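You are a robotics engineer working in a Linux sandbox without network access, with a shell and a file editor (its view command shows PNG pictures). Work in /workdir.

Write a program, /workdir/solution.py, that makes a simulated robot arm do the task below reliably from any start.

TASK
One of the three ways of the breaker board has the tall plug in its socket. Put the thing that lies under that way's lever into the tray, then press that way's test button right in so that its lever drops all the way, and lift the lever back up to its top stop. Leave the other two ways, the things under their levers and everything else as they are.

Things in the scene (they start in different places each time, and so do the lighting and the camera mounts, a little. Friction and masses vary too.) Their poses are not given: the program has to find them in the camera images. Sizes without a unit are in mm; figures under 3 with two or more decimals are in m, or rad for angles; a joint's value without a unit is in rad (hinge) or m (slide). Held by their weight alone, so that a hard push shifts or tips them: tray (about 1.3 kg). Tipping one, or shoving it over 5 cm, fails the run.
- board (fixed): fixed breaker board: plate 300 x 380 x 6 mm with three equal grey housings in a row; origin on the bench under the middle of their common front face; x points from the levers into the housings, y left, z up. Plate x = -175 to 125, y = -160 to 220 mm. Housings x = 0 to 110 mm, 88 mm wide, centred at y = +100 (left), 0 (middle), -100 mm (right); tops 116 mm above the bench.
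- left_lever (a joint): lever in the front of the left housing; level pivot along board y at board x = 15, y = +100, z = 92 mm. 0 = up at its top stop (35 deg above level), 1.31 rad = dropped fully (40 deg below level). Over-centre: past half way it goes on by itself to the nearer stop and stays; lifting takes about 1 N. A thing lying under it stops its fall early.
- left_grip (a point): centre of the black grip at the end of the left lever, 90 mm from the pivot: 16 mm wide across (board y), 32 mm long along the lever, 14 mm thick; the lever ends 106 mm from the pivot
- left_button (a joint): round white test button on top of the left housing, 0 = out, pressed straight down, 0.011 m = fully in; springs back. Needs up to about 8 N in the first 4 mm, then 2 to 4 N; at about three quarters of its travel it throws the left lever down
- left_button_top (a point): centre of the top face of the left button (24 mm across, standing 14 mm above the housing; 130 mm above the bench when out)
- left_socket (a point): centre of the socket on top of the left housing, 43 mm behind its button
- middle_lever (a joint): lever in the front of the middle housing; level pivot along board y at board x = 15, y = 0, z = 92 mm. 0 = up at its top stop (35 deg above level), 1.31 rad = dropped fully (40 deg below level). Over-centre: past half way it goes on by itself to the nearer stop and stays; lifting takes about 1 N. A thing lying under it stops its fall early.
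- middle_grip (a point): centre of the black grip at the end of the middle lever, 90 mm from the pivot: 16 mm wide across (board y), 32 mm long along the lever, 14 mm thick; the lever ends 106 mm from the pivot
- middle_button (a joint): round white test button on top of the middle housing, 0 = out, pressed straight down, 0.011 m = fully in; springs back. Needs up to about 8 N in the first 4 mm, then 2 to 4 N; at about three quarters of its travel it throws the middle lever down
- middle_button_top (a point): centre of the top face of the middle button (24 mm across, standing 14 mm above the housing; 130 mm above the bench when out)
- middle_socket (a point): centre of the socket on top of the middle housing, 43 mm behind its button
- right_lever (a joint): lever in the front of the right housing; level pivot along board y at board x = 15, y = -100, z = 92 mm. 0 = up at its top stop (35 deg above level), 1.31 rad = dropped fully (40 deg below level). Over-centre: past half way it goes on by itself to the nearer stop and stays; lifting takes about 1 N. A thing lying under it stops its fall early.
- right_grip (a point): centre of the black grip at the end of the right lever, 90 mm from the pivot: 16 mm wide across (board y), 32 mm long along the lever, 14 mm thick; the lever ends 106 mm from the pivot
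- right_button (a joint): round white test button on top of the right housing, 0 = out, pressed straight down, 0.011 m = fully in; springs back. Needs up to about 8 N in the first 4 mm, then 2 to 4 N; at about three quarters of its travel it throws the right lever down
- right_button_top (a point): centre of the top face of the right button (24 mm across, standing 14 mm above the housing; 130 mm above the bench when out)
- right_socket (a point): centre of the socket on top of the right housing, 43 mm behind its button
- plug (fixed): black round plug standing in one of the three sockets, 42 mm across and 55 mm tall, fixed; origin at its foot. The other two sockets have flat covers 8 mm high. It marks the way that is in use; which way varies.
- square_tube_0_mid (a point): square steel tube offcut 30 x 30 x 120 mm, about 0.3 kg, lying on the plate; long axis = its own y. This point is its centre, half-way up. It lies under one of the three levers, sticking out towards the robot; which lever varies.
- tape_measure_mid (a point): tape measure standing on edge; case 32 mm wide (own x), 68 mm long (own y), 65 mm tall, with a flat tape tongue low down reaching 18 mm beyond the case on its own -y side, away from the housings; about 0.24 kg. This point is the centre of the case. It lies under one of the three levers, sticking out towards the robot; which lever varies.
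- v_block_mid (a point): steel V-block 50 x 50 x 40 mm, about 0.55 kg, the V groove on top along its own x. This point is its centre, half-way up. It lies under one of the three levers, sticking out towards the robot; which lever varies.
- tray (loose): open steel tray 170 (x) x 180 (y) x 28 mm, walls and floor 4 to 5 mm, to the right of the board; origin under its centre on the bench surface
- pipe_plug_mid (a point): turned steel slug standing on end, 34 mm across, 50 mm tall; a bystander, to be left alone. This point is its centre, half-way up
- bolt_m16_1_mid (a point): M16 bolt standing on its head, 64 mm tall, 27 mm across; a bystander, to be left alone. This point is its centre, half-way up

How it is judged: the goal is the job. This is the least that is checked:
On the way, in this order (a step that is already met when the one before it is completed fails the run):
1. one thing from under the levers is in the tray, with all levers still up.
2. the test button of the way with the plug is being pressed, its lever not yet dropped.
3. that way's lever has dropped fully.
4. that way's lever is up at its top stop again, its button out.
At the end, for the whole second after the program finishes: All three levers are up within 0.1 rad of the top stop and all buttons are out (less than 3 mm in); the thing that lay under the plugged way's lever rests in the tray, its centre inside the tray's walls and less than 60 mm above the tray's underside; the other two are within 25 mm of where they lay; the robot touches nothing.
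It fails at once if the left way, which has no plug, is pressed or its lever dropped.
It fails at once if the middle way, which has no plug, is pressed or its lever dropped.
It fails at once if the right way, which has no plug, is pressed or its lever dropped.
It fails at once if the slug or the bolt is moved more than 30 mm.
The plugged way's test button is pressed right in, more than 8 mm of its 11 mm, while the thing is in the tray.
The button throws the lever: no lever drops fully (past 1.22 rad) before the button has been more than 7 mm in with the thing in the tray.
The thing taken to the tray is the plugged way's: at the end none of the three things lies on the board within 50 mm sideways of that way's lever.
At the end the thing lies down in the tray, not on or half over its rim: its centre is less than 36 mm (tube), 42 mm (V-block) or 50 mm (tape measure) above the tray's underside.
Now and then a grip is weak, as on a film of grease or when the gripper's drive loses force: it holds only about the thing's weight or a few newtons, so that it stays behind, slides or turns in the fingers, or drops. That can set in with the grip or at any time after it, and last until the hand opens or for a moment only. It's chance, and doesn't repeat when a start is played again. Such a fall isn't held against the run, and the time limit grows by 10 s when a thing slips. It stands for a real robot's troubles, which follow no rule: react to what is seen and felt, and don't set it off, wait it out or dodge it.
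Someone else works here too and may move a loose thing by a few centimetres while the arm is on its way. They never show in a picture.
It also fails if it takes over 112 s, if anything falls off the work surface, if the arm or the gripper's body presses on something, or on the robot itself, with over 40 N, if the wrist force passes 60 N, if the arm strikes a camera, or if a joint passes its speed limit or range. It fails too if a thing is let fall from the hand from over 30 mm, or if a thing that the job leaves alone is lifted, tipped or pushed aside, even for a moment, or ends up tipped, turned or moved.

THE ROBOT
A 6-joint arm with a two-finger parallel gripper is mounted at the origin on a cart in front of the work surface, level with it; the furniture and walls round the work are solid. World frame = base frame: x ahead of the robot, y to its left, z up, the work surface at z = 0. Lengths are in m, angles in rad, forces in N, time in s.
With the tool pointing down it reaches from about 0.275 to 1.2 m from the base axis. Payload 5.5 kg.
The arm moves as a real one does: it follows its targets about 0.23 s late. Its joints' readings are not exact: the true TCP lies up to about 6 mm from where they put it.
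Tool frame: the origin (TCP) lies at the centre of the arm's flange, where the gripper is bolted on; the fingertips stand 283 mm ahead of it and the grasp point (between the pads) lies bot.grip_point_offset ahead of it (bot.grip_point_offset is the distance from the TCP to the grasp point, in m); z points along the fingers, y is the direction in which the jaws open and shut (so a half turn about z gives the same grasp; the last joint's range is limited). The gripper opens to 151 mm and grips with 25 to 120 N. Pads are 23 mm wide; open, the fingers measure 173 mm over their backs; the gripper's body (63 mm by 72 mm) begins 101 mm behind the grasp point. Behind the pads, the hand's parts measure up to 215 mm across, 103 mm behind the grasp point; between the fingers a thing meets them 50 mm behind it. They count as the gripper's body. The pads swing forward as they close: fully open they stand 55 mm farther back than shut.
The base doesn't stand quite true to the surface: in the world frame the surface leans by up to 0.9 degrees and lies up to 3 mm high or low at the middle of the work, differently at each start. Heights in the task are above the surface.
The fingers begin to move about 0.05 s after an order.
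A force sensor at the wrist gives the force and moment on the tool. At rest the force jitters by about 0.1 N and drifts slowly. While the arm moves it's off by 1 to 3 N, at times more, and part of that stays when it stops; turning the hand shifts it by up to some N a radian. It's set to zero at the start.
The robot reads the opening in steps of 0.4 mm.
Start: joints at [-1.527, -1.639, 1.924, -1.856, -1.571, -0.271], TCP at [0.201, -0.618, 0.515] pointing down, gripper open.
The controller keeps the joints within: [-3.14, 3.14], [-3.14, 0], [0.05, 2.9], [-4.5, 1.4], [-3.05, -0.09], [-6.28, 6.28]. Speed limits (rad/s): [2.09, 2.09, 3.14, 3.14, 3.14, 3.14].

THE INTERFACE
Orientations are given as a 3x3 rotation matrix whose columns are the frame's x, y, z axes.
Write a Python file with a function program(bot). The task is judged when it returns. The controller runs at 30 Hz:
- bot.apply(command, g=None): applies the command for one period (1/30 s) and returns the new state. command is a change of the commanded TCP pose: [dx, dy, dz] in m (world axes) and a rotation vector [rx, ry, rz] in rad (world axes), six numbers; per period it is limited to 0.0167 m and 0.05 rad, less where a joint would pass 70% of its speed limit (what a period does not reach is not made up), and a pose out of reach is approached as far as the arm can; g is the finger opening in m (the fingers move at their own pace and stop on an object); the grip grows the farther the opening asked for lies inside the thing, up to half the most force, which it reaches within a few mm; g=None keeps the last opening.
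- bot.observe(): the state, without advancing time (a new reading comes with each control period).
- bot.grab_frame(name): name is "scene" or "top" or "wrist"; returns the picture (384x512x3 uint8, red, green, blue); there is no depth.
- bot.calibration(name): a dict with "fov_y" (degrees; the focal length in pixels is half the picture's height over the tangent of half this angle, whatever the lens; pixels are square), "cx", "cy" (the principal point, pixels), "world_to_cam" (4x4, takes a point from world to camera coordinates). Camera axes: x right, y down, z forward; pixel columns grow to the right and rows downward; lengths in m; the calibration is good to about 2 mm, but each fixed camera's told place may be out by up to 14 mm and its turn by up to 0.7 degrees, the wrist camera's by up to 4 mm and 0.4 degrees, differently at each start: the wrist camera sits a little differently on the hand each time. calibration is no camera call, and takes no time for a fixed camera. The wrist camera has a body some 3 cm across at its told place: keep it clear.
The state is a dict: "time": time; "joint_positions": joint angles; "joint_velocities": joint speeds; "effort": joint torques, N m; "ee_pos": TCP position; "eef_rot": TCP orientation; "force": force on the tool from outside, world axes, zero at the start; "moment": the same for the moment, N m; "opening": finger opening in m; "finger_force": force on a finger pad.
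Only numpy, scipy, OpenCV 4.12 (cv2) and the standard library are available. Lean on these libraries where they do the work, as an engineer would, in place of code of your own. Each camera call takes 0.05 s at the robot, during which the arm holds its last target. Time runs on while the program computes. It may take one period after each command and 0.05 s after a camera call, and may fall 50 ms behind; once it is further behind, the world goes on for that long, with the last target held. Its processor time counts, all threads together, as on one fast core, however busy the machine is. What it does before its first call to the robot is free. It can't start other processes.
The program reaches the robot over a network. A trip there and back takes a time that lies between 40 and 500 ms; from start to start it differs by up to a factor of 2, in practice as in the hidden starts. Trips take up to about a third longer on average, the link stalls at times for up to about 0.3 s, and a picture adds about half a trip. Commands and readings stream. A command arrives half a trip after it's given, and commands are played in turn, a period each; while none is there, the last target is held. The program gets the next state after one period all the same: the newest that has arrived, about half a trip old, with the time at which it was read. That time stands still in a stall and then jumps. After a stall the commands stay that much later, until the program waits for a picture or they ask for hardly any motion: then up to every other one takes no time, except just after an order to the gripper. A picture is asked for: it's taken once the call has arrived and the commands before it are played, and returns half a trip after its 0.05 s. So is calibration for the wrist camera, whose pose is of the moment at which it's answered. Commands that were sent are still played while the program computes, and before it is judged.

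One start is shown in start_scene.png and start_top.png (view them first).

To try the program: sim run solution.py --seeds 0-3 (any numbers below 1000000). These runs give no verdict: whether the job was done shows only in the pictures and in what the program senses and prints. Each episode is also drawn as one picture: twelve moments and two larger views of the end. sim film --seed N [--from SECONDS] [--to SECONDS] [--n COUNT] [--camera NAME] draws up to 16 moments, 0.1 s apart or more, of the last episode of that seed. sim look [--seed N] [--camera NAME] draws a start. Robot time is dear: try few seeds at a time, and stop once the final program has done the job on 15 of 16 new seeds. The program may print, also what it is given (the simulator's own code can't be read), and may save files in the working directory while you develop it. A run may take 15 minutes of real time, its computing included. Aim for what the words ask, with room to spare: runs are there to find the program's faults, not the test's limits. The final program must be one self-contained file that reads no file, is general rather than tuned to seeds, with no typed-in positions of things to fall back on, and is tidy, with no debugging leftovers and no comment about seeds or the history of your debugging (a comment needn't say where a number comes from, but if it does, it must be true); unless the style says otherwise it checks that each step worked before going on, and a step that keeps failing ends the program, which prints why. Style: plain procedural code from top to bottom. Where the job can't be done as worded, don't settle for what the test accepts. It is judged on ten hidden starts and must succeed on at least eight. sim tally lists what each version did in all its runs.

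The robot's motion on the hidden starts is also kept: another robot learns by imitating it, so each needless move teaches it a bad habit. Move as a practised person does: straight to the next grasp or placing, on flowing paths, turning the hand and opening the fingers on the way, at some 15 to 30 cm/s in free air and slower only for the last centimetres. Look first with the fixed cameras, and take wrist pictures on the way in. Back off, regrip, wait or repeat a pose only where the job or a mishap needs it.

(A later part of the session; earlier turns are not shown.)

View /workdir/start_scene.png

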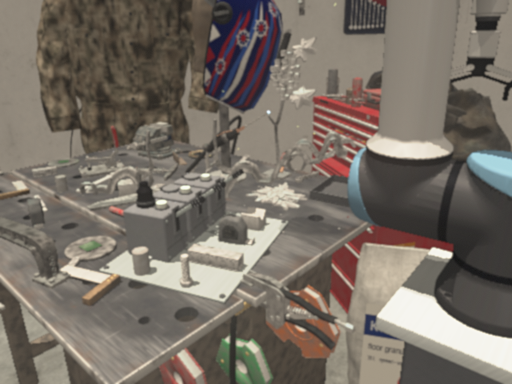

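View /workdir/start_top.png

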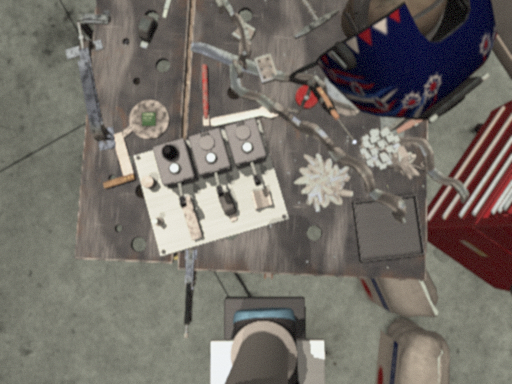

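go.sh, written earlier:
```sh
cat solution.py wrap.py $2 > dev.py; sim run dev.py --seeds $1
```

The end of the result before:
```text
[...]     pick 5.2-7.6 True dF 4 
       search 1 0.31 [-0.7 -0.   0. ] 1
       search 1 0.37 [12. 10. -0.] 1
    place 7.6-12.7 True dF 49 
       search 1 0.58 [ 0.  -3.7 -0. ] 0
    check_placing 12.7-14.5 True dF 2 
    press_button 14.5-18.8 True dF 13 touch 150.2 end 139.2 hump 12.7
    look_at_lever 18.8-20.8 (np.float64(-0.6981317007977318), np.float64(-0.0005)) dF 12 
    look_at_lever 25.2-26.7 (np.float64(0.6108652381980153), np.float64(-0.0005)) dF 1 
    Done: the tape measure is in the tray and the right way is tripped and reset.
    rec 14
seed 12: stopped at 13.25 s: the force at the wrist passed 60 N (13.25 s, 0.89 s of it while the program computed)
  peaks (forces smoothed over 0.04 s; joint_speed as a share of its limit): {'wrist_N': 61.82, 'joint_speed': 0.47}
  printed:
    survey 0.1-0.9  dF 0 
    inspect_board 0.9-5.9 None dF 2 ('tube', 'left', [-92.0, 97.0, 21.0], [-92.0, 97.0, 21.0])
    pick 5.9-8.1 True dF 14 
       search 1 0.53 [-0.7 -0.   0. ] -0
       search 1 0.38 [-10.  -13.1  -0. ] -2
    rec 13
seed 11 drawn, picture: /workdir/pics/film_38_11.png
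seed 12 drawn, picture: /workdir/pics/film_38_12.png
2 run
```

```bash
cd /workdir; python3 lg.py 14 11.6 12.9 1; ls d/r013.pkl; python3 lg.py 13 12.6 13.3 1
```

```text
place 11.60 [-188.3 -461.8   87.5] v104 [-0.3  0.8 -2.2] None 30.3 60
place 11.63 [-186.6 -461.5   86.1] v98 [ 0.1  0.9 -1.7] None 30.3 60
place 11.68 [-183.9 -461.0   83.9] v93 [ 0.1  0.7 -2.5] None 30.3 60
place 11.71 [-181.4 -460.5   81.8] v87 [ 0.4  0.6 -2.3] 31.3 30.3 60
place 11.73 [-179.5 -460.2   80.1] v81 [ 0.6  0.7 -2.4] 31.3 30.3 60
place 11.77 [-176.7 -459.6   77.6] v73 [ 0.7  1.1 -2.0] 31.3 30.3 60
place 11.81 [-173.1 -458.9   74.3] v65 [ 0.9  0.6 -2.0] 31.3 30.3 60
place 11.84 [-170.3 -458.4   71.6] v58 [ 0.7  0.5 -2.1] 31.3 30.3 60
place 11.88 [-167.6 -457.8   68.7] v51 [ 0.8  0.6 -2.2] 31.3 30.3 60
place 11.89 [-166.4 -457.5   67.2] v45 [ 0.6  0.8 -2.2] 31.3 30.3 60
place 11.93 [-164.0 -457.0   64.2] v41 [ 0.5  1.2 -2.8] 31.3 30.3 60
place 11.95 [-162.4 -456.7   61.9] v36 [ 0.9  1.3 -2.5] 31.3 30.3 60
place 12.01 [-159.4 -455.9   56.8] v32 [ 1.0  1.4 -2.2] 31.3 31.5 25
place 12.04 [-158.0 -455.7   54.0] v27 [ 0.6  1.3 -2.6] None 31.5 22
place 12.07 [-157.2 -455.5   51.9] v22 [ 0.7  1.2 -2.7] None 31.5 22
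place 12.11 [-156.0 -455.2   48.4] v17 [ 0.9  1.0 -2.3] None 31.5 22
place 12.14 [-155.4 -455.0   45.7] v12 [ 0.9  1.1 -2.3] None 31.5 22
place 12.18 [-154.8 -454.8   43.2] v7 [ 0.4  1.3 -2.8] None 31.5 22
place 12.21 [-154.4 -454.7   40.8] v4 [ 0.7  1.1 -3.0] None 31.5 22
place 12.24 [-154.1 -454.6   38.5] v2 [ 0.6  0.9 -3.0] None 31.5 22
place 12.28 [-153.9 -454.6   36.5] v1 [ 0.3  0.8 -2.9] None 31.5 22
place 12.31 [-153.7 -454.5   34.5] v0 [ 0.7  0.5 -3.1] None 31.5 22
place 12.33 [-153.2 -454.8   33.6] v0 [-2.2  4.6 38.3] None 31.5 26
place 12.37 [-152.3 -456.2   33.4] v0 [-5.4  6.8 52.3] 58.0 31.5 28
place 12.41 [-151.5 -457.5   32.8] v0 [-5.0  8.0 53.8] 58.0 31.5 28
place 12.44 [-151.3 -457.8   32.0] v0 [-5.5  8.4 52.8] 58.0 31.5 28
place 12.47 [-151.2 -457.9   31.2] v0 [-5.8  8.2 52.6] 58.0 31.5 28
place 12.51 [-151.2 -457.9   30.1] v0 [-6.5  8.1 52.5] 58.0 31.5 28
place 12.54 [-151.2 -457.9   29.4] v0 [-6.3  8.1 53.0] 58.0 31.5 28
place 12.57 [-151.2 -457.9   28.8] v0 [-6.2  8.1 52.7] 58.0 31.5 28
place 12.61 [-151.1 -457.9   28.3] v0 [-6.1  8.0 52.6] 58.0 31.5 28
place 12.63 [-151.1 -457.9   28.0] v0 [-6.2  8.2 52.8] 58.0 31.5 28
place 12.68 [-151.8 -457.0   26.6] v0 [-0.1  1.3 -0.8] 58.0 35.5 0
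place 12.70 [-152.4 -455.9   25.3] v0 [-0.1  1.3 -1.0] 58.0 39.1 0
check_ 12.73 [-152.8 -455.1   24.4] v1 [ 0.2  1.2 -0.2] None 44.7 0
check_ 12.75 [-152.9 -454.9   24.1] v4 [0.2 1.2 0.1] None 47.1 0
check_ 12.81 [-153.0 -454.7   23.7] v11 [0.4 0.8 0.6] None 56.3 0
check_ 12.83 [-153.0 -454.6   23.5] v22 [0.5 0.7 0.7] None 57.9 0
check_ 12.88 [-153.0 -454.6   23.5] v37 [0.4 0.9 0.5] None 57.9 0
d/r013.pkl
place 12.62 [-178.7 -432.4   71.3] v86 [ 0.5 -0.2 -1.3] 28.5 27.5 61
place 12.65 [-177.9 -433.4   69.4] v79 [ 0.7 -0.9 -1.3] 28.5 27.5 61
place 12.69 [-176.6 -435.0   66.0] v71 [ 0.5 -0.5 -1.8] 28.5 27.5 61
place 12.72 [-175.5 -436.3   62.9] v63 [ 0.6 -0.7 -1.9] 28.5 27.5 61
place 12.76 [-174.5 -437.5   59.8] v55 [ 0.7 -1.0 -1.5] 28.5 27.5 61
place 12.79 [-173.6 -438.6   56.5] v49 [ 0.6 -1.0 -1.7] 28.5 27.5 61
place 12.82 [-173.0 -439.3   54.1] v44 [ 0.4 -0.8 -1.8] 28.5 27.9 49
place 12.86 [-172.2 -440.3   50.0] v39 [ 0.8 -1.5 -1.9] 28.5 28.7 32
place 12.88 [-171.9 -440.7   48.4] v35 [ 1.1 -0.8 -1.5] None 28.7 32
place 12.88 [-171.9 -440.7   48.4] v30 [ 1.1 -0.8 -1.5] None 28.7 32
place 12.88 [-171.9 -440.7   48.4] v26 [ 1.1 -0.8 -1.5] None 28.7 32
place 12.99 [-170.6 -442.1   38.0] v20 [ 1.2 -0.8 -2.9] None 28.7 32
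place 13.01 [-170.5 -442.3   36.7] v15 [ 1.0 -1.0 -2.3] None 28.7 32
place 13.06 [-170.2 -442.5   33.0] v10 [ 1.1 -1.1 -2.8] None 28.7 32
place 13.09 [-170.1 -442.6   30.9] v6 [ 0.7 -1.0 -2.3] None 28.7 32
place 13.12 [-170.0 -442.7   29.1] v3 [ 0.6 -0.6 -2.6] None 28.7 32
place 13.16 [-169.7 -443.0   27.8] v1 [-2.9  5.1 35.1] None 28.7 36
```

```bash
cd /workdir; python3 - <<'E'
import pickle
for k in (6,10,11,5,9,4):
    d=pickle.load(open('d/r%03d.pkl'%k,'rb'));o=[]
    for l in d['log']:
        x=(round(l[3]['opening']*1e3,1),round(l[3]['finger_force']/4)*4)
        if l[0]=='place' and x[1]>3 and x not in o:o.append(x)
    print(k,d['job']['name'],o)
s=open('solution.py').read()
s=s.replace("return gripped + 0.001","return min(size[1] - 0.0005, gripped + 0.002)")
open('solution.py','w').write(s)
E
sed -i 's/-0.014/-0.005/' fault2.py; cat fault.py fault2.py > fault3.py; sh go.sh 12-15 fault3.py
```

```text
6 tape measure [(30.3, 60), (31.9, 8), (62.2, 60), (61.8, 60), (61.8, 64), (63.4, 32), (63.4, 28)]
10 tape measure [(30.3, 60), (31.9, 8), (61.4, 64), (62.6, 40), (62.6, 36), (63.4, 24)]
11 tape measure [(30.7, 60), (30.3, 60), (61.4, 64), (61.8, 52), (62.6, 36)]
5 V-block [(48.3, 64), (49.5, 12), (47.9, 64), (49.1, 24), (49.5, 16)]
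9 tape measure [(30.3, 60), (31.1, 28), (31.5, 24), (31.5, 20)]
4 tube [(27.5, 60), (28.3, 48), (28.7, 36), (28.7, 32), (29.5, 20)]
seed 12: ran (36.66 s, 1.68 s of it while the program computed)
  peaks (forces smoothed over 0.04 s; joint_speed as a share of its limit): {'wrist_N': 17.83, 'joint_speed': 0.47}
  printed:
    survey 0.1-0.8  dF 0 
    inspect_board 0.8-5.8 None dF 3 ('tube', 'left', [-92.0, 97.0, 21.0], [-92.0, 97.0, 21.0])
    pick 5.8-8.1 True dF 17 
       INJECT 44
    place 8.1-10.0 False dF 12 
    The tube is not safely in the tray: looking for it.
       search 2 0.30 [-62.7   6.4  -0. ] 173
       search 1 0.23 [-0.1  4.5 -0. ] -358
       search 2 0.45 [-30.   5.   0.] -4
       search 1 0.57 [-1.5 -0.  -0. ] 0
    find_again 10.0-14.3 None dF 2 
    pick 14.3-16.4 True dF 18 
       search 1 0.49 [ 0.7 -0.   0. ] -0
       search 1 0.40 [ -9.  -13.1  -0. ] -2
    place 16.4-21.2 True dF 11 
       search 1 0.68 [ 0.  -0.8 -0. ] 0
    check_placing 21.2-22.7 True dF 2 
    press_button 22.7-27.5 True dF 16 touch 149.2 end 138.8 hump 14.0
    look_at_lever 27.5-29.4 (np.float64(-0.6981317007977318), np.float64(-0.0005)) dF 13 
    look_at_lever 33.8-35.2 (np.float64(0.6108652381980153), np.float64(0.0)) dF 1 
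    Done: the tube is in the tray and the left way is tripped and reset.
    rec 16
seed 13: stopped at 20.43 s: the force at the wrist passed 60 N (20.43 s, 3.22 s of it while the program computed)
  peaks (forces smoothed over 0.04 s; joint_speed as a share of its limit): {'wrist_N': 60.41, 'joint_speed': 0.47}; upsets: ['tray was moved 32 mm at 2.9 s']
  printed:
    survey 0.1-1.0  dF 0 
    inspect_board 1.0-5.9 None dF 4 ('V-block', 'left', [-94.0, 101.0, 26.0], [-94.0, 100.0, 26.0])
    pick 5.9-8.4 True dF 18 
       INJECT 77
    place 8.4-12.3 False dF 13 
    The V-block is not safely in the tray: looking for it.
       search 1 0.40 [-29. -27.  -0.] 1
       search 2 0.34 [91.9 67.9 -0. ] 63
       search 2 0.40 [92.2 68.9 -0. ] 63
       search 2 0.38 [93.7 65.8 -0. ] 155
       search 2 0.41 [91.7 67.8  0. ] -23
       search 1 0.41 [-6.7 -2.2 -0. ] -2
       search 1 0.41 [-1. -1. -0.] 0
       search 2 0.36 [50.7 33.4 -0. ] 65
       search 2 0.42 [52.9 32.4  0. ] -113
       search 2 0.41 [48.4 34.3 -0. ] 155
       search 2 0.44 [49.4 36.7 -0. ] -25
       search 1 0.68 [-3.8 -3.  -0. ] -1
    find_again 12.3-18.7 None dF 2 
    rec 15
seed 14: ran (45.82 s, 3.99 s of it while the program computed)
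  peaks (forces smoothed over 0.04 s; joint_speed as a share of its limit): {'wrist_N': 22.35, 'joint_speed': 0.41}
  printed:
    survey 0.1-1.0  dF 0 
    inspect_board 1.0-5.5 None dF 2 ('tape measure', 'middle', [-87.0, -2.0, 38.0], [-84.0, 0.0, 38.0])
    pick 5.5-7.8 True dF 4 
       INJECT 34
    place 7.8-9.5 False dF 9 
    The tape measure is not safely in the tray: looking for it.
       search 1 0.49 [-9. -1.  0.] 0
       search 2 0.28 [21.4 83.9 -0. ] 6
       search 2 0.37 [13.6 87.4 -0. ] -175
       search 2 0.22 [-0.  5.  0.] 101
       search 1 0.42 [0. 0. 0.] 1
       search 2 0.24 [-45.  -0.   0.] -46
       search 2 0.38 [11.4 42.6  0. ] -174
       search 2 0.30 [ 7.8 -7.8  0. ] 8
       search 1 0.41 [ 2.3 -0.8  0. ] 0
    find_again 9.5-15.2 None dF 2 
    pick 15.2-17.5 True dF 16 
    place 17.5-18.2 False dF 10 
    The tape measure is not safely in the tray: looking for it.
       search 2 0.31 [14.5 -1.1 -0. ] -29
       search 2 0.54 [35.2  7.2  0. ] 153
       search 2 0.36 [27.1 -7.3 -0. ] -27
       search 1 0.63 [0. 0. 0.] 0
       search 2 0.34 [ 5.2  7.2 -0. ] -202
       search 2 0.42 [19.5  3.8 -0. ] 153
       search 2 0.23 [-134.4  133.4    0. ] -95
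       search 1 0.51 [ 0.7 -0.7  0. ] 0
    find_again 18.2-23.5 None dF 2 
    pick 23.5-25.8 True dF 16 
       search 1 0.18 [ 0. 24.  0.] -0
       search 1 0.38 [0. 2. 0.] 0
    place 25.8-30.4 True dF 14 
       search 1 0.29 [ 2.2 -2.1 -0. ] 7
    check_placing 30.4-32.0 True dF 2 
    press_button 32.0-36.6 True dF 16 touch 148.8 end 138.2 hump 14.2
    look_at_lever 36.6-38.5 (np.float64(-0.6981317007977318), np.float64(-0.0005)) dF 13 
    look_at_lever 42.9-44.4 (np.float64(0.6108652381980153), np.float64(-0.0005)) dF 2 
    Done: the tape measure is in the tray and the middle way is tripped and reset.
    rec 18
seed 15: ran (38.34 s, 1.79 s of it while the program computed)
  peaks (forces smoothed over 0.04 s; joint_speed as a share of its limit): {'wrist_N': 36.28, 'joint_speed': 0.46}
  printed:
    survey 0.1-1.0  dF 0 
    inspect_board 1.0-5.5 None dF 3 ('tube', 'middle', [-97.0, 4.0, 21.0], [-109.0, 4.0, 21.0])
    pick 5.5-8.3 True dF 13 
       INJECT 35
    place 8.3-10.2 False dF 9 
    The tube is not safely in the tray: looking for it.
       search 2 0.35 [-1.2 55.2  0. ] -141
       search 1 0.51 [7.5 0.  0. ] 0
       search 2 0.40 [-1.2 25.6  0. ] -141
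       search 1 0.55 [0. 0. 0.] 0
    find_again 10.2-15.7 None dF 2 
    pick 15.7-17.9 True dF 14 
       search 1 0.40 [17.3  0.   0. ] -0
       search 1 0.38 [-9. -5. -0.] 0
    place 17.9-22.7 True dF 30 
       search 1 0.53 [-14.3  -2.3  -0. ] -1
    check_placing 22.7-24.4 True dF 3 
    press_button 24.4-29.1 True dF 14 touch 148.5 end 138.3 hump 11.9
    look_at_lever 29.1-31.1 (np.float64(-0.6981317007977318), np.float64(0.0)) dF 15 
    look_at_lever 35.4-36.9 (np.float64(0.6108652381980153), np.float64(0.0)) dF 2 
    Done: the tube is in the tray and the middle way is tripped and reset.
    rec 17
seed 12 drawn, picture: /workdir/pics/film_42_12.png
seed 13 drawn, picture: /workdir/pics/film_42_13.png
seed 14 drawn, picture: /workdir/pics/film_42_14.png
seed 15 drawn, picture: /workdir/pics/film_42_15.png
4 run
```

```bash
cd /workdir; python3 show.py 15 17 18; python3 lg.py 15 19.8 20.5 2
```

View /workdir/z0.png

```text
pick 19.86 [-192.1 -334.0   77.0] v53 [-0.5 -1.7 -0.7] 60.0 59.9 0
pick 19.93 [-189.2 -335.3   68.4] v41 [-0.3 -1.6 -0.9] 60.0 59.9 0
pick 19.99 [-186.6 -336.4   60.4] v25 [ 0.4 -1.2 -0.7] 60.0 59.9 0
pick 20.05 [-184.7 -337.2   54.2] v11 [-0.4 -1.0 -0.6] 60.0 59.9 0
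pick 20.12 [-182.9 -338.0   48.1] v3 [-1.0 -1.8 -1.1] 60.0 59.9 0
pick 20.18 [-181.3 -338.7   42.9] v0 [-0.6 -2.1 -0.7] 60.0 59.9 0
pick 20.26 [-179.9 -339.3   38.1] v0 [-1.9 -0.7  2.3] 60.0 59.9 1
pick 20.32 [-178.0 -341.2   36.3] v0 [-6.5  5.3 40.9] 60.0 59.9 17
```

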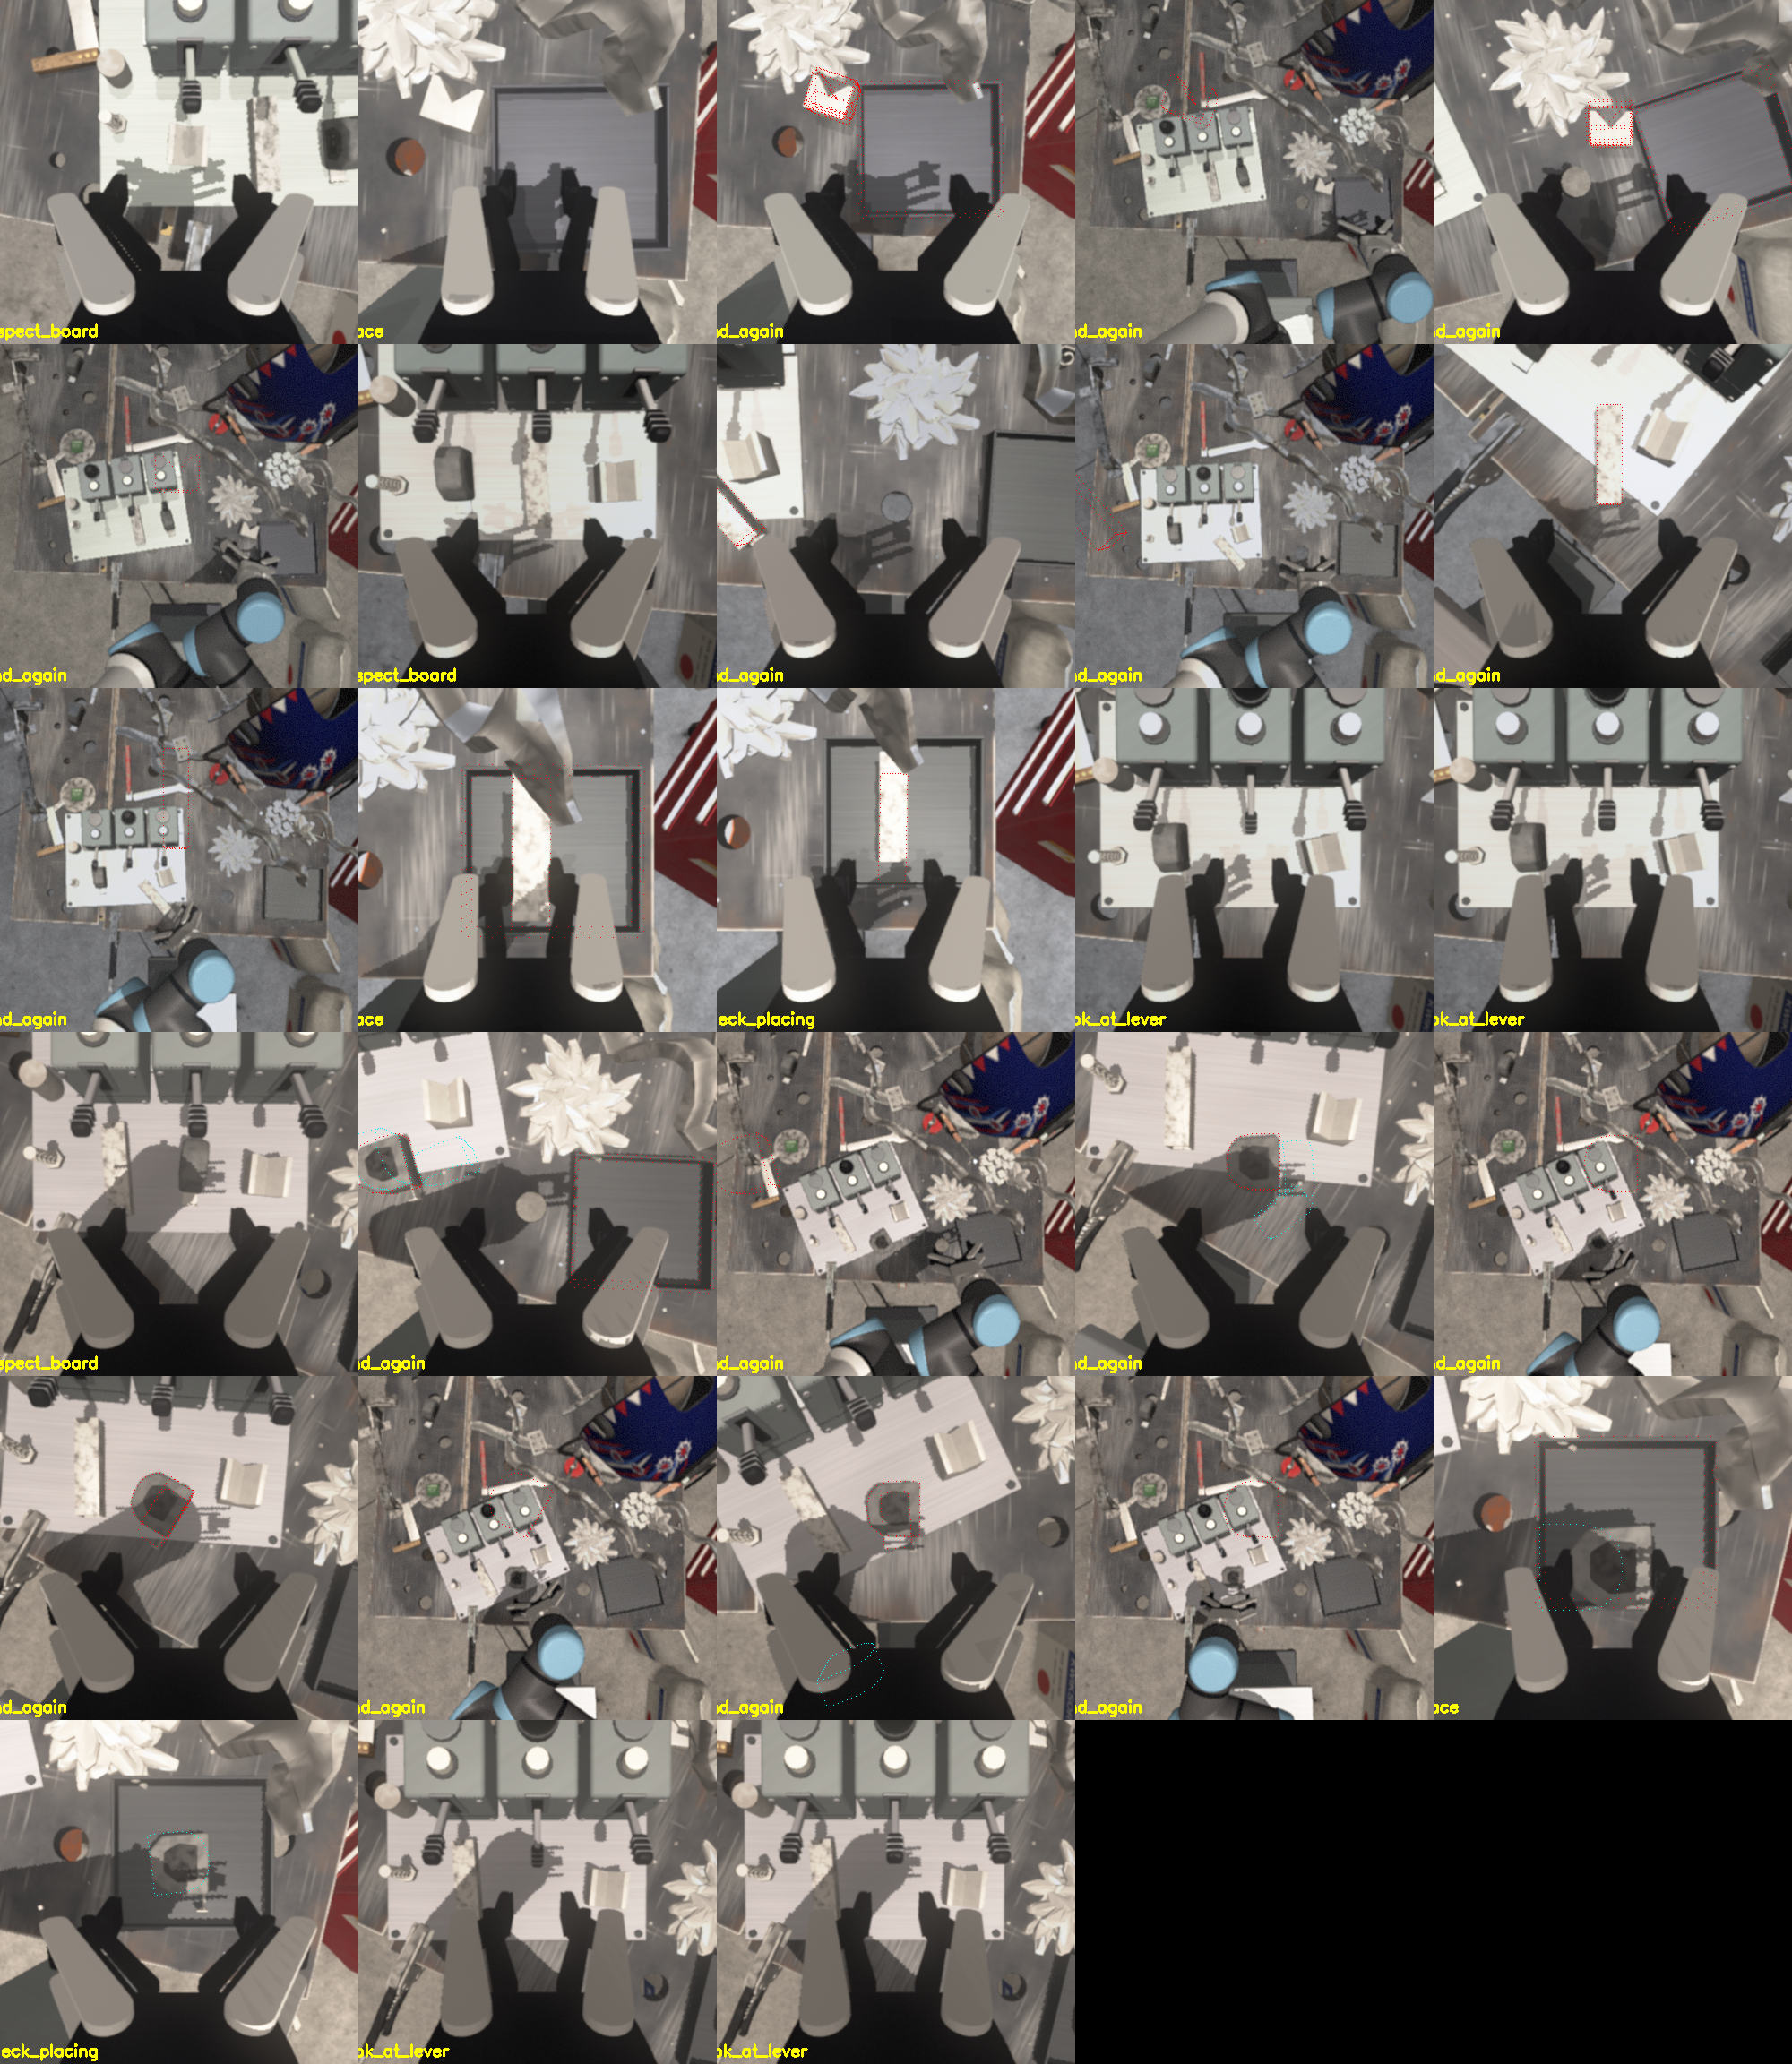

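```bash
cd /workdir; python3 lg.py 18 17.2 18.3 3; python3 - <<'E'
s=open('solution.py').read()
def rep(a,b):
    global s
    assert s.count(a)==1,a
    s=s.replace(a,b)
a=s.index("def plan_grasp");b=s.index("    x, y, z = within(board, pos)\n    tilt")
s=s[:a]+'''def plan_grasp(job):
    """Grasp point, hand orientation, tilt and room at each side for the thing as it lies.

    Of the grasps that suit the thing, this takes one that leaves the fingers clear of the other
    things and of the tray's walls, and then the lowest, most central and least turned.
    """
    board, size = job["board"], job["rest"]["size"]
    obstacles = np.vstack(job["others"] + [at(job["tray"], TRAY[:, :3])])
    quarters = range(4) if abs(size[0] - size[1]) < 0.004 else (0, 2)
    low = max(0.025, size[2] / 2 + 0.003)
    heights = (low, TRAY_RIM + FINGERTIP_DROP + 0.004) if size[2] > 0.039 else (low,)
    options = []
    for quarter, along, height in product(quarters, (0, -0.2, 0.2), heights):
        T = job["thing"] @ frame(yaw=quarter * np.pi / 2) @ frame(along * size[0], 0, height - size[2] / 2)
        x, y, z = within(T, obstacles).T
        beside = (abs(x + 0.3 * z) < 0.024) & (z > -FINGERTIP_DROP - 0.002)
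        gap = abs(y[beside]).min(initial=1) - size[1] / 2
        turn = abs(yaw_of(np.linalg.inv(board) @ T))
        if turn < 1.7:
            options.append((turn + 4 * abs(along) + 60 * height + 400 * max(0, 0.022 - gap), gap, T))
    _, gap, T = min(options, key=lambda option: option[0])
    if gap < 0.014:
        raise RuntimeError(f"there is no room for the fingers beside the {job['name']}")

    pos = T[:3, 3]
'''+s[b:]
rep("import cv2\n","from itertools import product\n\nimport cv2\n")
rep("WRIST_REACH =","FINGERTIP_DROP = 0.019           # grasp point down to the lowest corner of the tilted fingertips\nWRIST_REACH =")
rep('''    if gap < 0.014:
        raise RuntimeError(f"there is no room for the fingers beside the {job['name']}")
''','')
rep("np.clip(gap - 0.022, 0.005, 0.017)","min(gap - 0.013, np.clip(gap - 0.022, 0.005, 0.017))")
rep('''    width = job["rest"]["size"][1]
''','''    width = job["rest"]["size"][1]
    if room < 0.002:
        raise RuntimeError(f"there is no room for the fingers beside the {job['name']}")
''')
rep("close_on(arm, width, 0.012)","close_on(arm, width, room, 0.012)")
rep("close_on(arm, GRIP_WIDTH, 0.0012)","close_on(arm, GRIP_WIDTH, 0.012, 0.0012)")
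rep("def close_on(arm, width, squeeze):","def close_on(arm, width, room, squeeze):")
rep('''    wait(arm, lambda state: np.linalg.norm(measured(arm) - arm["pos"]) < 0.006, 1.0, width + 0.01)
    for opening in np.r_[np.linspace(width + 0.01,''','''    near = width + 2 * min(room, 0.005)
    wait(arm, lambda state: np.linalg.norm(measured(arm) - arm["pos"]) < 0.006, 1.0, near)
    for opening in np.r_[np.linspace(near,''')
rep('''    held_at = within(job["thing"], arm["pos"])[2] + size[2] / 2
''','''    in_hand = np.linalg.inv(upright_hand(arm, tilt)) @ job["thing"]
    held_at = size[2] / 2 - in_hand[2, 3]
''')
a=s.index("    held = frame(*measured(arm)");b=s.index("    if not find_tray(view, job)")
s=s[:a]+'''    held, model = upright_hand(arm, tilt), job["rest"]["model"]
    seen = search([view], model, held @ in_hand, 0.021, 0, 0.003, 0.01)[1]
    if score_at(view, model, seen) > max(FOUND_SCORE, score_at(view, model, held @ in_hand) + 0.05):
        in_hand[0, 3] = within(held, seen[:3, 3])[0]
    hide(view, at(held @ in_hand, box_corners(size + 0.004)))
'''+s[b:]
rep("(-ahead, 0, up)","(-in_hand[0, 3], 0, up)")
rep("spot + (-0.025, 0, 0.05)","spot + (-0.025 - in_hand[0, 3], 0, 0.05)")
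rep("LEVER_TIP_X - 0.008 - size[0] / 2)","LEVER_TIP_X - 0.008 - size[0] / 2 - in_hand[0, 3])")
rep("TRAY_FLOOR + size[2] / 2)\n    return wait","TRAY_FLOOR + size[2] / 2, yaw_of(in_hand))\n    return wait")
rep('''def step(arm''','''def upright_hand(arm, tilt):
    """Frame at the commanded grasp point with the hand's tilt taken out: x ahead, z up."""
    T = frame(*arm["pos"])
    T[:3, :3] = arm["rot"] @ hand(np.eye(4), tilt).T
    return T


def step(arm''')
open('solution.py','w').write(s)
E
sed -n '/^def inspect_board/,$p' solution.py
```

```text
pick 17.28 [-165.7   -0.4   31.2] v0 [1.2 0.2 0.3] None 70.6 0
pick 17.39 [-165.7   -0.5   31.1] v0 [ 0.8 -4.4  2.3] None 65.0 1
place 17.47 [-165.1   -1.0   31.7] v1 [-0.7  0.1  8.9] None 61.4 64
place 17.59 [-165.1   -1.0   31.7] v22 [-0.7  0.6 10.4] None 61.4 64
place 17.69 [-165.5   -0.7   31.2] v75 [0.3 0.3 0.6] None 62.2 31
place 17.78 [-165.6   -0.5   31.1] v128 [ 0.8 -0.4  0.1] None 62.6 23
place 17.89 [-165.8   -0.4   31.3] v149 [ 0.3  0.2 -0.8] None 62.6 21
place 17.99 [-165.8   -0.3   33.4] v140 [ 0.5  0.2 -1.0] None 62.6 14
place 18.08 [-165.9   -0.3   38.3] v132 [ 0.5 -0.0 -1.3] None 61.8 17
place 18.19 [-165.4   -0.8   48.8] v193 [ 2.1 -0.4 -0.1] None 53.9 0
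find_a 18.29 [-165.6   -1.1   60.6] v11 [ 0.7  0.5 -0.0] None 53.1 0
def inspect_board(arm, job):
    """Fly in to the plugged way; from there, fix the board's pose and tell the three things apart."""
    rough = job["board"]
    rot = hand(rough, TILT)
    goal = clear_of_base(at(rough, (-0.148, job["way_y"], 0.165)), rot)
    via = clear_of_base(0.3 * arm["pos"] + 0.7 * goal + (0, 0, 0.03), rot)
    via_rot = Rotation.from_matrix([arm["rot"], rot]).mean([0.15, 0.85]).as_matrix()
    glide(arm, [(via, via_rot, FAST), (goal, rot, FAST)], LOOK_OPENING, blend=0.6)

    view = look(arm, calibrate=True)
    fits = [search([view], BOARD, rough @ frame(z=z), 0.04, 0.04, 0.004, 0.02, 2) for z in (-0.006, 0, 0.006)]
    board = refine(view, BOARD, max(fits, key=lambda fit: fit[0])[1], (0.01, 0.01, 0.005, 0.008, 0.008, 0.03))
    if score_at(view, BOARD, board) < FOUND_SCORE:
        raise RuntimeError("the wrist camera does not show the board")
    tray_x, tray_y, _ = within(rough, job["tray"][:3, 3])
    job.update(board=board, tray=board @ frame(tray_x, tray_y, 0, yaw_of(job["tray"]) - yaw_of(rough)))

    scores, poses = match_things(view, board, 0.044)
    job["others"] = []
    for i, j in zip(*linear_sum_assignment(scores + job["top_scores"], maximize=True)):
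        name = list(THINGS)[j]
        if list(WAYS)[i] == job["way"]:
            job.update(name=name, rest=THINGS[name][0], thing=poses[i][j], origin=poses[i][j])
        else:
            job["others"].append(placed(THINGS[name][0]["model"], poses[i][j])[:, :3])

    # The lever and shadows can hide the thing's ends. Unless it has been moved, the top view helps.
    top, model = top_view(arm, job, job["top_image"]), job["rest"]["model"]
    hide_levers(top, board)
    both = search([view, top], model, job["thing"], 0.028, 0.06, 0.002, 0.03)[1]
    if score_at(view, model, both) > score_at(view, model, job["thing"]) - 0.07:
        job["thing"] = both


def plan_grasp(job):
    """Grasp point, hand orientation, tilt and room at each side for the thing as it lies.

    Of the grasps that suit the thing, this takes one that leaves the fingers clear of the other
    things and of the tray's walls, and then the lowest, most central and least turned.
    """
    board, size = job["board"], job["rest"]["size"]
    obstacles = np.vstack(job["others"] + [at(job["tray"], TRAY[:, :3])])
    quarters = range(4) if abs(size[0] - size[1]) < 0.004 else (0, 2)
    low = max(0.025, size[2] / 2 + 0.003)
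    heights = (low, TRAY_RIM + FINGERTIP_DROP + 0.004) if size[2] > 0.039 else (low,)
    options = []
    for quarter, along, height in product(quarters, (0, -0.2, 0.2), heights):
        T = job["thing"] @ frame(yaw=quarter * np.pi / 2) @ frame(along * size[0], 0, height - size[2] / 2)
        x, y, z = within(T, obstacles).T
        beside = (abs(x + 0.3 * z) < 0.024) & (z > -FINGERTIP_DROP - 0.002)
        gap = abs(y[beside]).min(initial=1) - size[1] / 2
        turn = abs(yaw_of(np.linalg.inv(board) @ T))
        if turn < 1.7:
            options.append((turn + 4 * abs(along) + 60 * height + 400 * max(0, 0.022 - gap), gap, T))
    _, gap, T = min(options, key=lambda option: option[0])

    pos = T[:3, 3]
    x, y, z = within(board, pos)
    tilt = min(TILT, np.arcsin(max(0, np.linalg.norm(pos[:2]) - MIN_WRIST_RADIUS - 0.02) / WRIST_REACH))
    while (abs(y) < 0.17 and tilt < 2 * TILT
           and (LEVER_TIP_X - x) * np.cos(tilt) + (LEVER_TIP_Z - z) * np.sin(tilt) < 0.046):
        tilt += 0.01
    return pos, hand(T, tilt), tilt, min(gap - 0.013, np.clip(gap - 0.022, 0.005, 0.017))


def pick(arm, job):
    """Reach down and grip the thing; tells whether it is held firmly."""
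    pos, rot, _, room = plan_grasp(job)
    width = job["rest"]["size"][1]
    if room < 0.002:
        raise RuntimeError(f"there is no room for the fingers beside the {job['name']}")
    legs = [(pos - 0.06 * rot[:, 2], rot, NEAR), (pos - 0.02 * rot[:, 2], rot, NEAR), (pos, rot, SLOW)]
    if not glide(arm, legs, width + 2 * room, pushed(arm, 12)):
        return False
    close_on(arm, width, room, 0.012)
    wait(arm, lambda state: state["finger_force"] > FIRM_GRIP or state["opening"] < width - 0.01, 1.0)
    return arm["state"]["finger_force"] > FIRM_GRIP and abs(arm["state"]["opening"] - width) < 0.008


def place(arm, job):
    """Carry the gripped thing to the tray and set it down; tells whether it stayed in the hand."""
    board, size = job["board"], job["rest"]["size"]
    tilt = plan_grasp(job)[2]
    x, y, z = within(board, arm["pos"])
    in_hand = np.linalg.inv(upright_hand(arm, tilt)) @ job["thing"]
    held_at = size[2] / 2 - in_hand[2, 3]
    grips = []

    def lost(state):
        grips.append(state["finger_force"])
        return state["opening"] < size[1] - 0.009

    # Lift, draw out from under the lever and pass over whatever lies between here and the tray.
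    # The spot lies in the tray's near left part, which keeps the hand from what overhangs its far side.
    others = [within(board, points) for points in job["others"]]
    tops = [points[:, 2].max() for points in others if points[:, 1].mean() < y]
    cruise = max(tops + [0.035, size[2] - 0.01]) + 0.025 + held_at
    spot = np.array([-np.clip(0.048 - size[0] / 2, 0.005, 0.02), 0.015, TRAY_FLOOR + held_at + 0.0015])
    out = at(board, (min(x, -0.125, LEVER_TIP_X - 0.008 - size[0] / 2 - in_hand[0, 3]), y, cruise))
    rot = hand(job["tray"], tilt)
    hover = clear_of_base(at(job["tray"], spot + (-0.025 - in_hand[0, 3], 0, 0.05)), rot)
    legs = [(at(board, (x, y, z + max(0.04, size[2] - 0.015))), arm["rot"], NEAR)]
    if y > -0.2:
        past = 0.5 * (out + hover)
        past[2] = out[2]
        halfway = Rotation.from_matrix([arm["rot"], rot]).mean().as_matrix()
        legs += [(clear_of_base(out, arm["rot"]), arm["rot"], NEAR), (clear_of_base(past, halfway), halfway, FAST)]
    if not glide(arm, legs + [(hover, rot, FAST)], stop=lost):
        return False

    # See how far ahead of the pads the thing sits, and find the tray again: it may have been moved.
    view = look(arm)
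    if lost(arm["state"]):
        return False
    held, model = upright_hand(arm, tilt), job["rest"]["model"]
    seen = search([view], model, held @ in_hand, 0.021, 0, 0.003, 0.01)[1]
    if score_at(view, model, seen) > max(FOUND_SCORE, score_at(view, model, held @ in_hand) + 0.05):
        in_hand[0, 3] = within(held, seen[:3, 3])[0]
    hide(view, at(held @ in_hand, box_corners(size + 0.004)))
    if not find_tray(view, job):
        raise RuntimeError("the wrist camera does not show the tray")
    tray = job["tray"]

    # Ease a firm grip for the last part, so that a thing which hangs low slides up the pads as it lands.
    # If the grip was felt to slacken on the way, the thing may hang much lower: ease at once and go slowly.
    slackened = min(grips) < FIRM_GRIP
    ease_below = spot[2] + (0.06 if slackened else 0.021)
    gripped = arm["state"]["opening"]
    speeds = (0.04, 0.03, 0.03) if slackened else (NEAR, 0.1, 0.04)

    def eased(pos):
        if within(tray, pos)[2] < ease_below and arm["state"]["finger_force"] > FIRM_GRIP:
            return min(size[1] - 0.0005, gripped + 0.002)
        return None

    rot, landed = hand(tray, tilt), pushed(arm, 20)
    legs = [(at(tray, spot + (-in_hand[0, 3], 0, up)), rot, speed) for up, speed in zip((0.035, 0.012, 0), speeds)]
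    if glide(arm, legs, eased, landed):
        wait(arm, lambda state: landed(state) or np.linalg.norm(measured(arm) - arm["pos"]) < 0.003, 1.0)
    else:
        step(arm, measured(arm), rot)
    job["thing"] = tray @ frame(*spot[:2], TRAY_FLOOR + size[2] / 2, yaw_of(in_hand))
    return wait(arm, lambda state: state["opening"] > size[1] + 0.004, 1.5, size[1] + 0.026)


def check_placing(arm, job):
    """Rise from the tray and check that the thing lies on its floor."""
    pos = clear_of_base(arm["pos"] - 0.095 * arm["rot"][:, 2] - 0.015 * job["tray"][:3, 0], arm["rot"])
    glide(arm, [(arm["pos"] - 0.04 * arm["rot"][:, 2], arm["rot"], NEAR), (pos, arm["rot"], FAST)])
    score, T = search([look(arm)], job["rest"]["model"], job["thing"], 0.021, 0.3)
    return score > FOUND_SCORE and in_tray(job, T)


def look_for_thing(arm, job, around):
    """Search the wrist and top views round a point for the thing, lying in any way; notes the best fit."""
    wrist = look(arm)
    hide_levers(wrist, job["board"])
    if np.linalg.norm(arm["pos"][:2] - job["tray"][:2, 3]) < 0.18:
        find_tray(wrist, job)

    # Only edges that are new since the start count in the top view.
    top, before = top_view(arm, job, arm["bot"].grab_frame("top")), top_view(arm, job, job["top_image"])
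    hide(before, at(job["origin"], box_corners(THINGS[job["name"]][0]["size"] + 0.006)), 0)
    top["field"] -= before["field"]
    hide_hand(top, flange_pose(arm["state"]), arm["state"]["opening"])

    centre = job["board"] @ frame(*within(job["board"], around)[:2])
    fits = [search([wrist, top], rest["model"], resting(job, centre, rest["size"]), 0.13, np.pi, 0.005, 0.11, 8)
            for rest in THINGS[job["name"]]]
    best = np.argmax([score for score, _ in fits])
    rest = THINGS[job["name"]][best]
    score, T = search([wrist], rest["model"], resting(job, fits[best][1], rest["size"]), 0.006, 0.06)
    job.update(rest=rest, thing=resting(job, T, rest["size"]))
    return min(score, fits[best][0])


def find_again(arm, job):
    """After a mishap, find the thing near where the hand was and come over it."""
    around, opening = measured(arm), max(LOOK_OPENING, job["rest"]["size"][1] + 0.026)
    if arm["state"]["finger_force"] > 1:
        wait(arm, lambda state: state["finger_force"] < 0.5, 1.0, opening)
    clear = arm["pos"] - max(0, 0.16 - arm["pos"][2]) * arm["rot"][:, 2]
    glide(arm, [(clear_of_base(clear, arm["rot"]), arm["rot"], NEAR)],
          lambda pos: opening if pos[2] > clear[2] - 0.04 else None)
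    wait(arm, lambda state: state["opening"] > opening - 0.002, 1.0, opening)

    # Trust a clear fit at once if it lies in the tray, and otherwise when a second look agrees with it.
    previous = None
    for _ in range(TRIES):
        score = look_for_thing(arm, job, around)
        pos, rot = plan_grasp(job)[:2]
        if score > 1.5 * FOUND_SCORE and in_tray(job, job["thing"]):
            return
        if score > 0.8 * FOUND_SCORE and previous is not None and np.linalg.norm(job["thing"][:3, 3] - previous) < 0.02:
            return
        previous = job["thing"][:3, 3]
        around = (around + previous) / 2
        behind = at(frame(*pos, yaw_of(rot)), (-0.06, 0, 0.12))
        glide(arm, [(clear_of_base(behind, rot), rot, FAST)])
    raise RuntimeError(f"could not find the {job['name']} again")


def clear_way(arm, job):
    """Put the plugged way's thing into the tray, finding it again if it slips."""
    for _ in range(TRIES):
        if pick(arm, job) and place(arm, job) and check_placing(arm, job):
            return
        print(f"The {job['name']} is not safely in the tray: looking for it.")
        find_again(arm, job)
        if in_tray(job, job["thing"]):
            return
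    raise RuntimeError(f"could not get the {job['name']} into the tray")


def press_button(arm, job):
    """Press the button with shut fingers until it is felt to bottom; tells whether it did."""
    board, y = job["board"], job["way_y"]
    rot, x = hand(board, PRESS_TILT), BUTTON_X - 0.002
    expected = BUTTON_Z + TIP_REACH - arm["bot"].grip_point_offset + 0.002
    legs = [(at(board, (x - 0.01, y, 0.2)), rot, FAST), (at(board, (x, y, 0.175)), rot, NEAR),
            (at(board, (x, y, expected + 0.006)), rot, 0.08)]
    if within(board, arm["pos"])[1] < -0.2:
        between = Rotation.from_matrix([arm["rot"], rot]).mean().as_matrix()
        legs.insert(0, (at(board, (-0.09, -0.2, 0.205)), between, FAST))
    glide(arm, legs, 0.0)

    # Run most of the stroke from where the button is first felt, then creep to its stop.
    zero, z, touch = arm["state"]["force"][2], expected + 0.006, None
    while z > expected - 0.02:
        push, height = arm["state"]["force"][2] - zero, within(board, measured(arm))[2]
        if touch is None and push > 3 and height < expected + 0.006:
            touch = height
        deep = touch is not None and height < min(touch - 0.0075, expected - 0.005)
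        if push > (7.5 if deep else 25):
            return deep
        quick_to = expected - 0.006 if touch is None else touch - 0.0095
        z -= np.clip(z - quick_to, 0.0025 * DT, 0.02 * DT)
        step(arm, at(board, (x, y, z)), rot)
    return False


def look_at_lever(arm, job, legs):
    """Draw back along the legs to where the lever shows; returns its angle and sideways shift."""
    board, y = job["board"], job["way_y"]
    glide(arm, legs + [(at(board, (-0.115, y, 0.19)), hand(board, TILT), FAST)],
          lambda pos: 0.04 if within(board, pos)[2] > 0.165 else None, blend=0.4)
    view = look(arm)
    others = board_model([other for other in WAYS.values() if other != y])
    job["board"] = refine(view, others, board, (0.003, 0.003, 0.002, 0.003, 0.003, 0.005))
    return lever_angle(view, job["board"], y)


def trip_way(arm, job):
    """Press the test button until the lever is seen to be down; returns the lever's sideways shift."""
    for _ in range(TRIES):
        bottomed = press_button(arm, job)
        board, y = job["board"], job["way_y"]
        step(arm, measured(arm) + (0, 0, 0.002), arm["rot"])
        angle, shift = look_at_lever(arm, job, [(at(board, (BUTTON_X - 0.005, y, 0.18)), arm["rot"], NEAR),
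                                                (at(board, (-0.01, y, 0.197)), arm["rot"], FAST)])
        if bottomed and angle < DOWN / 2:
            return shift
        print("The button did not bottom, or the lever is not down: pressing again.")
    raise RuntimeError("the test button does not drop the lever")


def reset_lever(arm, job, shift):
    """Pinch the dropped lever's grip lightly and swing it up to its top stop."""
    for _ in range(TRIES):
        board, y = job["board"], job["way_y"] + shift
        rot = hand(board, TILT)
        arc = [at(board, lever_frame(y, angle)[:3, 3]) for angle in np.linspace(DOWN, UP - 0.035, 16)]
        legs = [(arc[0] - 0.03 * rot[:, 2], rot, 0.2), (arc[0], rot, SLOW)]
        if glide(arm, legs, stop=pushed(arm, 12)):
            close_on(arm, GRIP_WIDTH, 0.012, 0.0012)
            if wait(arm, lambda state: state["finger_force"] > 5, 1.0):
                glide(arm, [(pos, rot, 0.1) for pos in arc[1:]], stop=pushed(arm, 30), blend=0.3)
                settle(arm, 0.008)
        wait(arm, lambda state: state["opening"] > GRIP_WIDTH + 0.004, 1.0, 0.04)
        angle, shift = look_at_lever(arm, job, [(arm["pos"] - 0.03 * rot[:, 2], rot, NEAR)])
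        if angle > UP / 2:
            return
        print("The lever is not up: lifting it again.")
    raise RuntimeError("the lever does not stay up")


def program(bot):
    state, lens = bot.observe(), bot.calibration("wrist")
    arm = {"bot": bot, "state": state, "rot": state["eef_rot"], "lens": lens,
           "flange_to_cam": lens["world_to_cam"] @ flange_pose(state)}
    arm["pos"] = measured(arm)
    try:
        job = survey(bot)
        inspect_board(arm, job)
        clear_way(arm, job)
        shift = trip_way(arm, job)
        reset_lever(arm, job, shift)
        print(f"Done: the {job['name']} is in the tray and the {job['way']} way is tripped and reset.")
    except RuntimeError as error:
        print(f"Stopped: {error}.")
```

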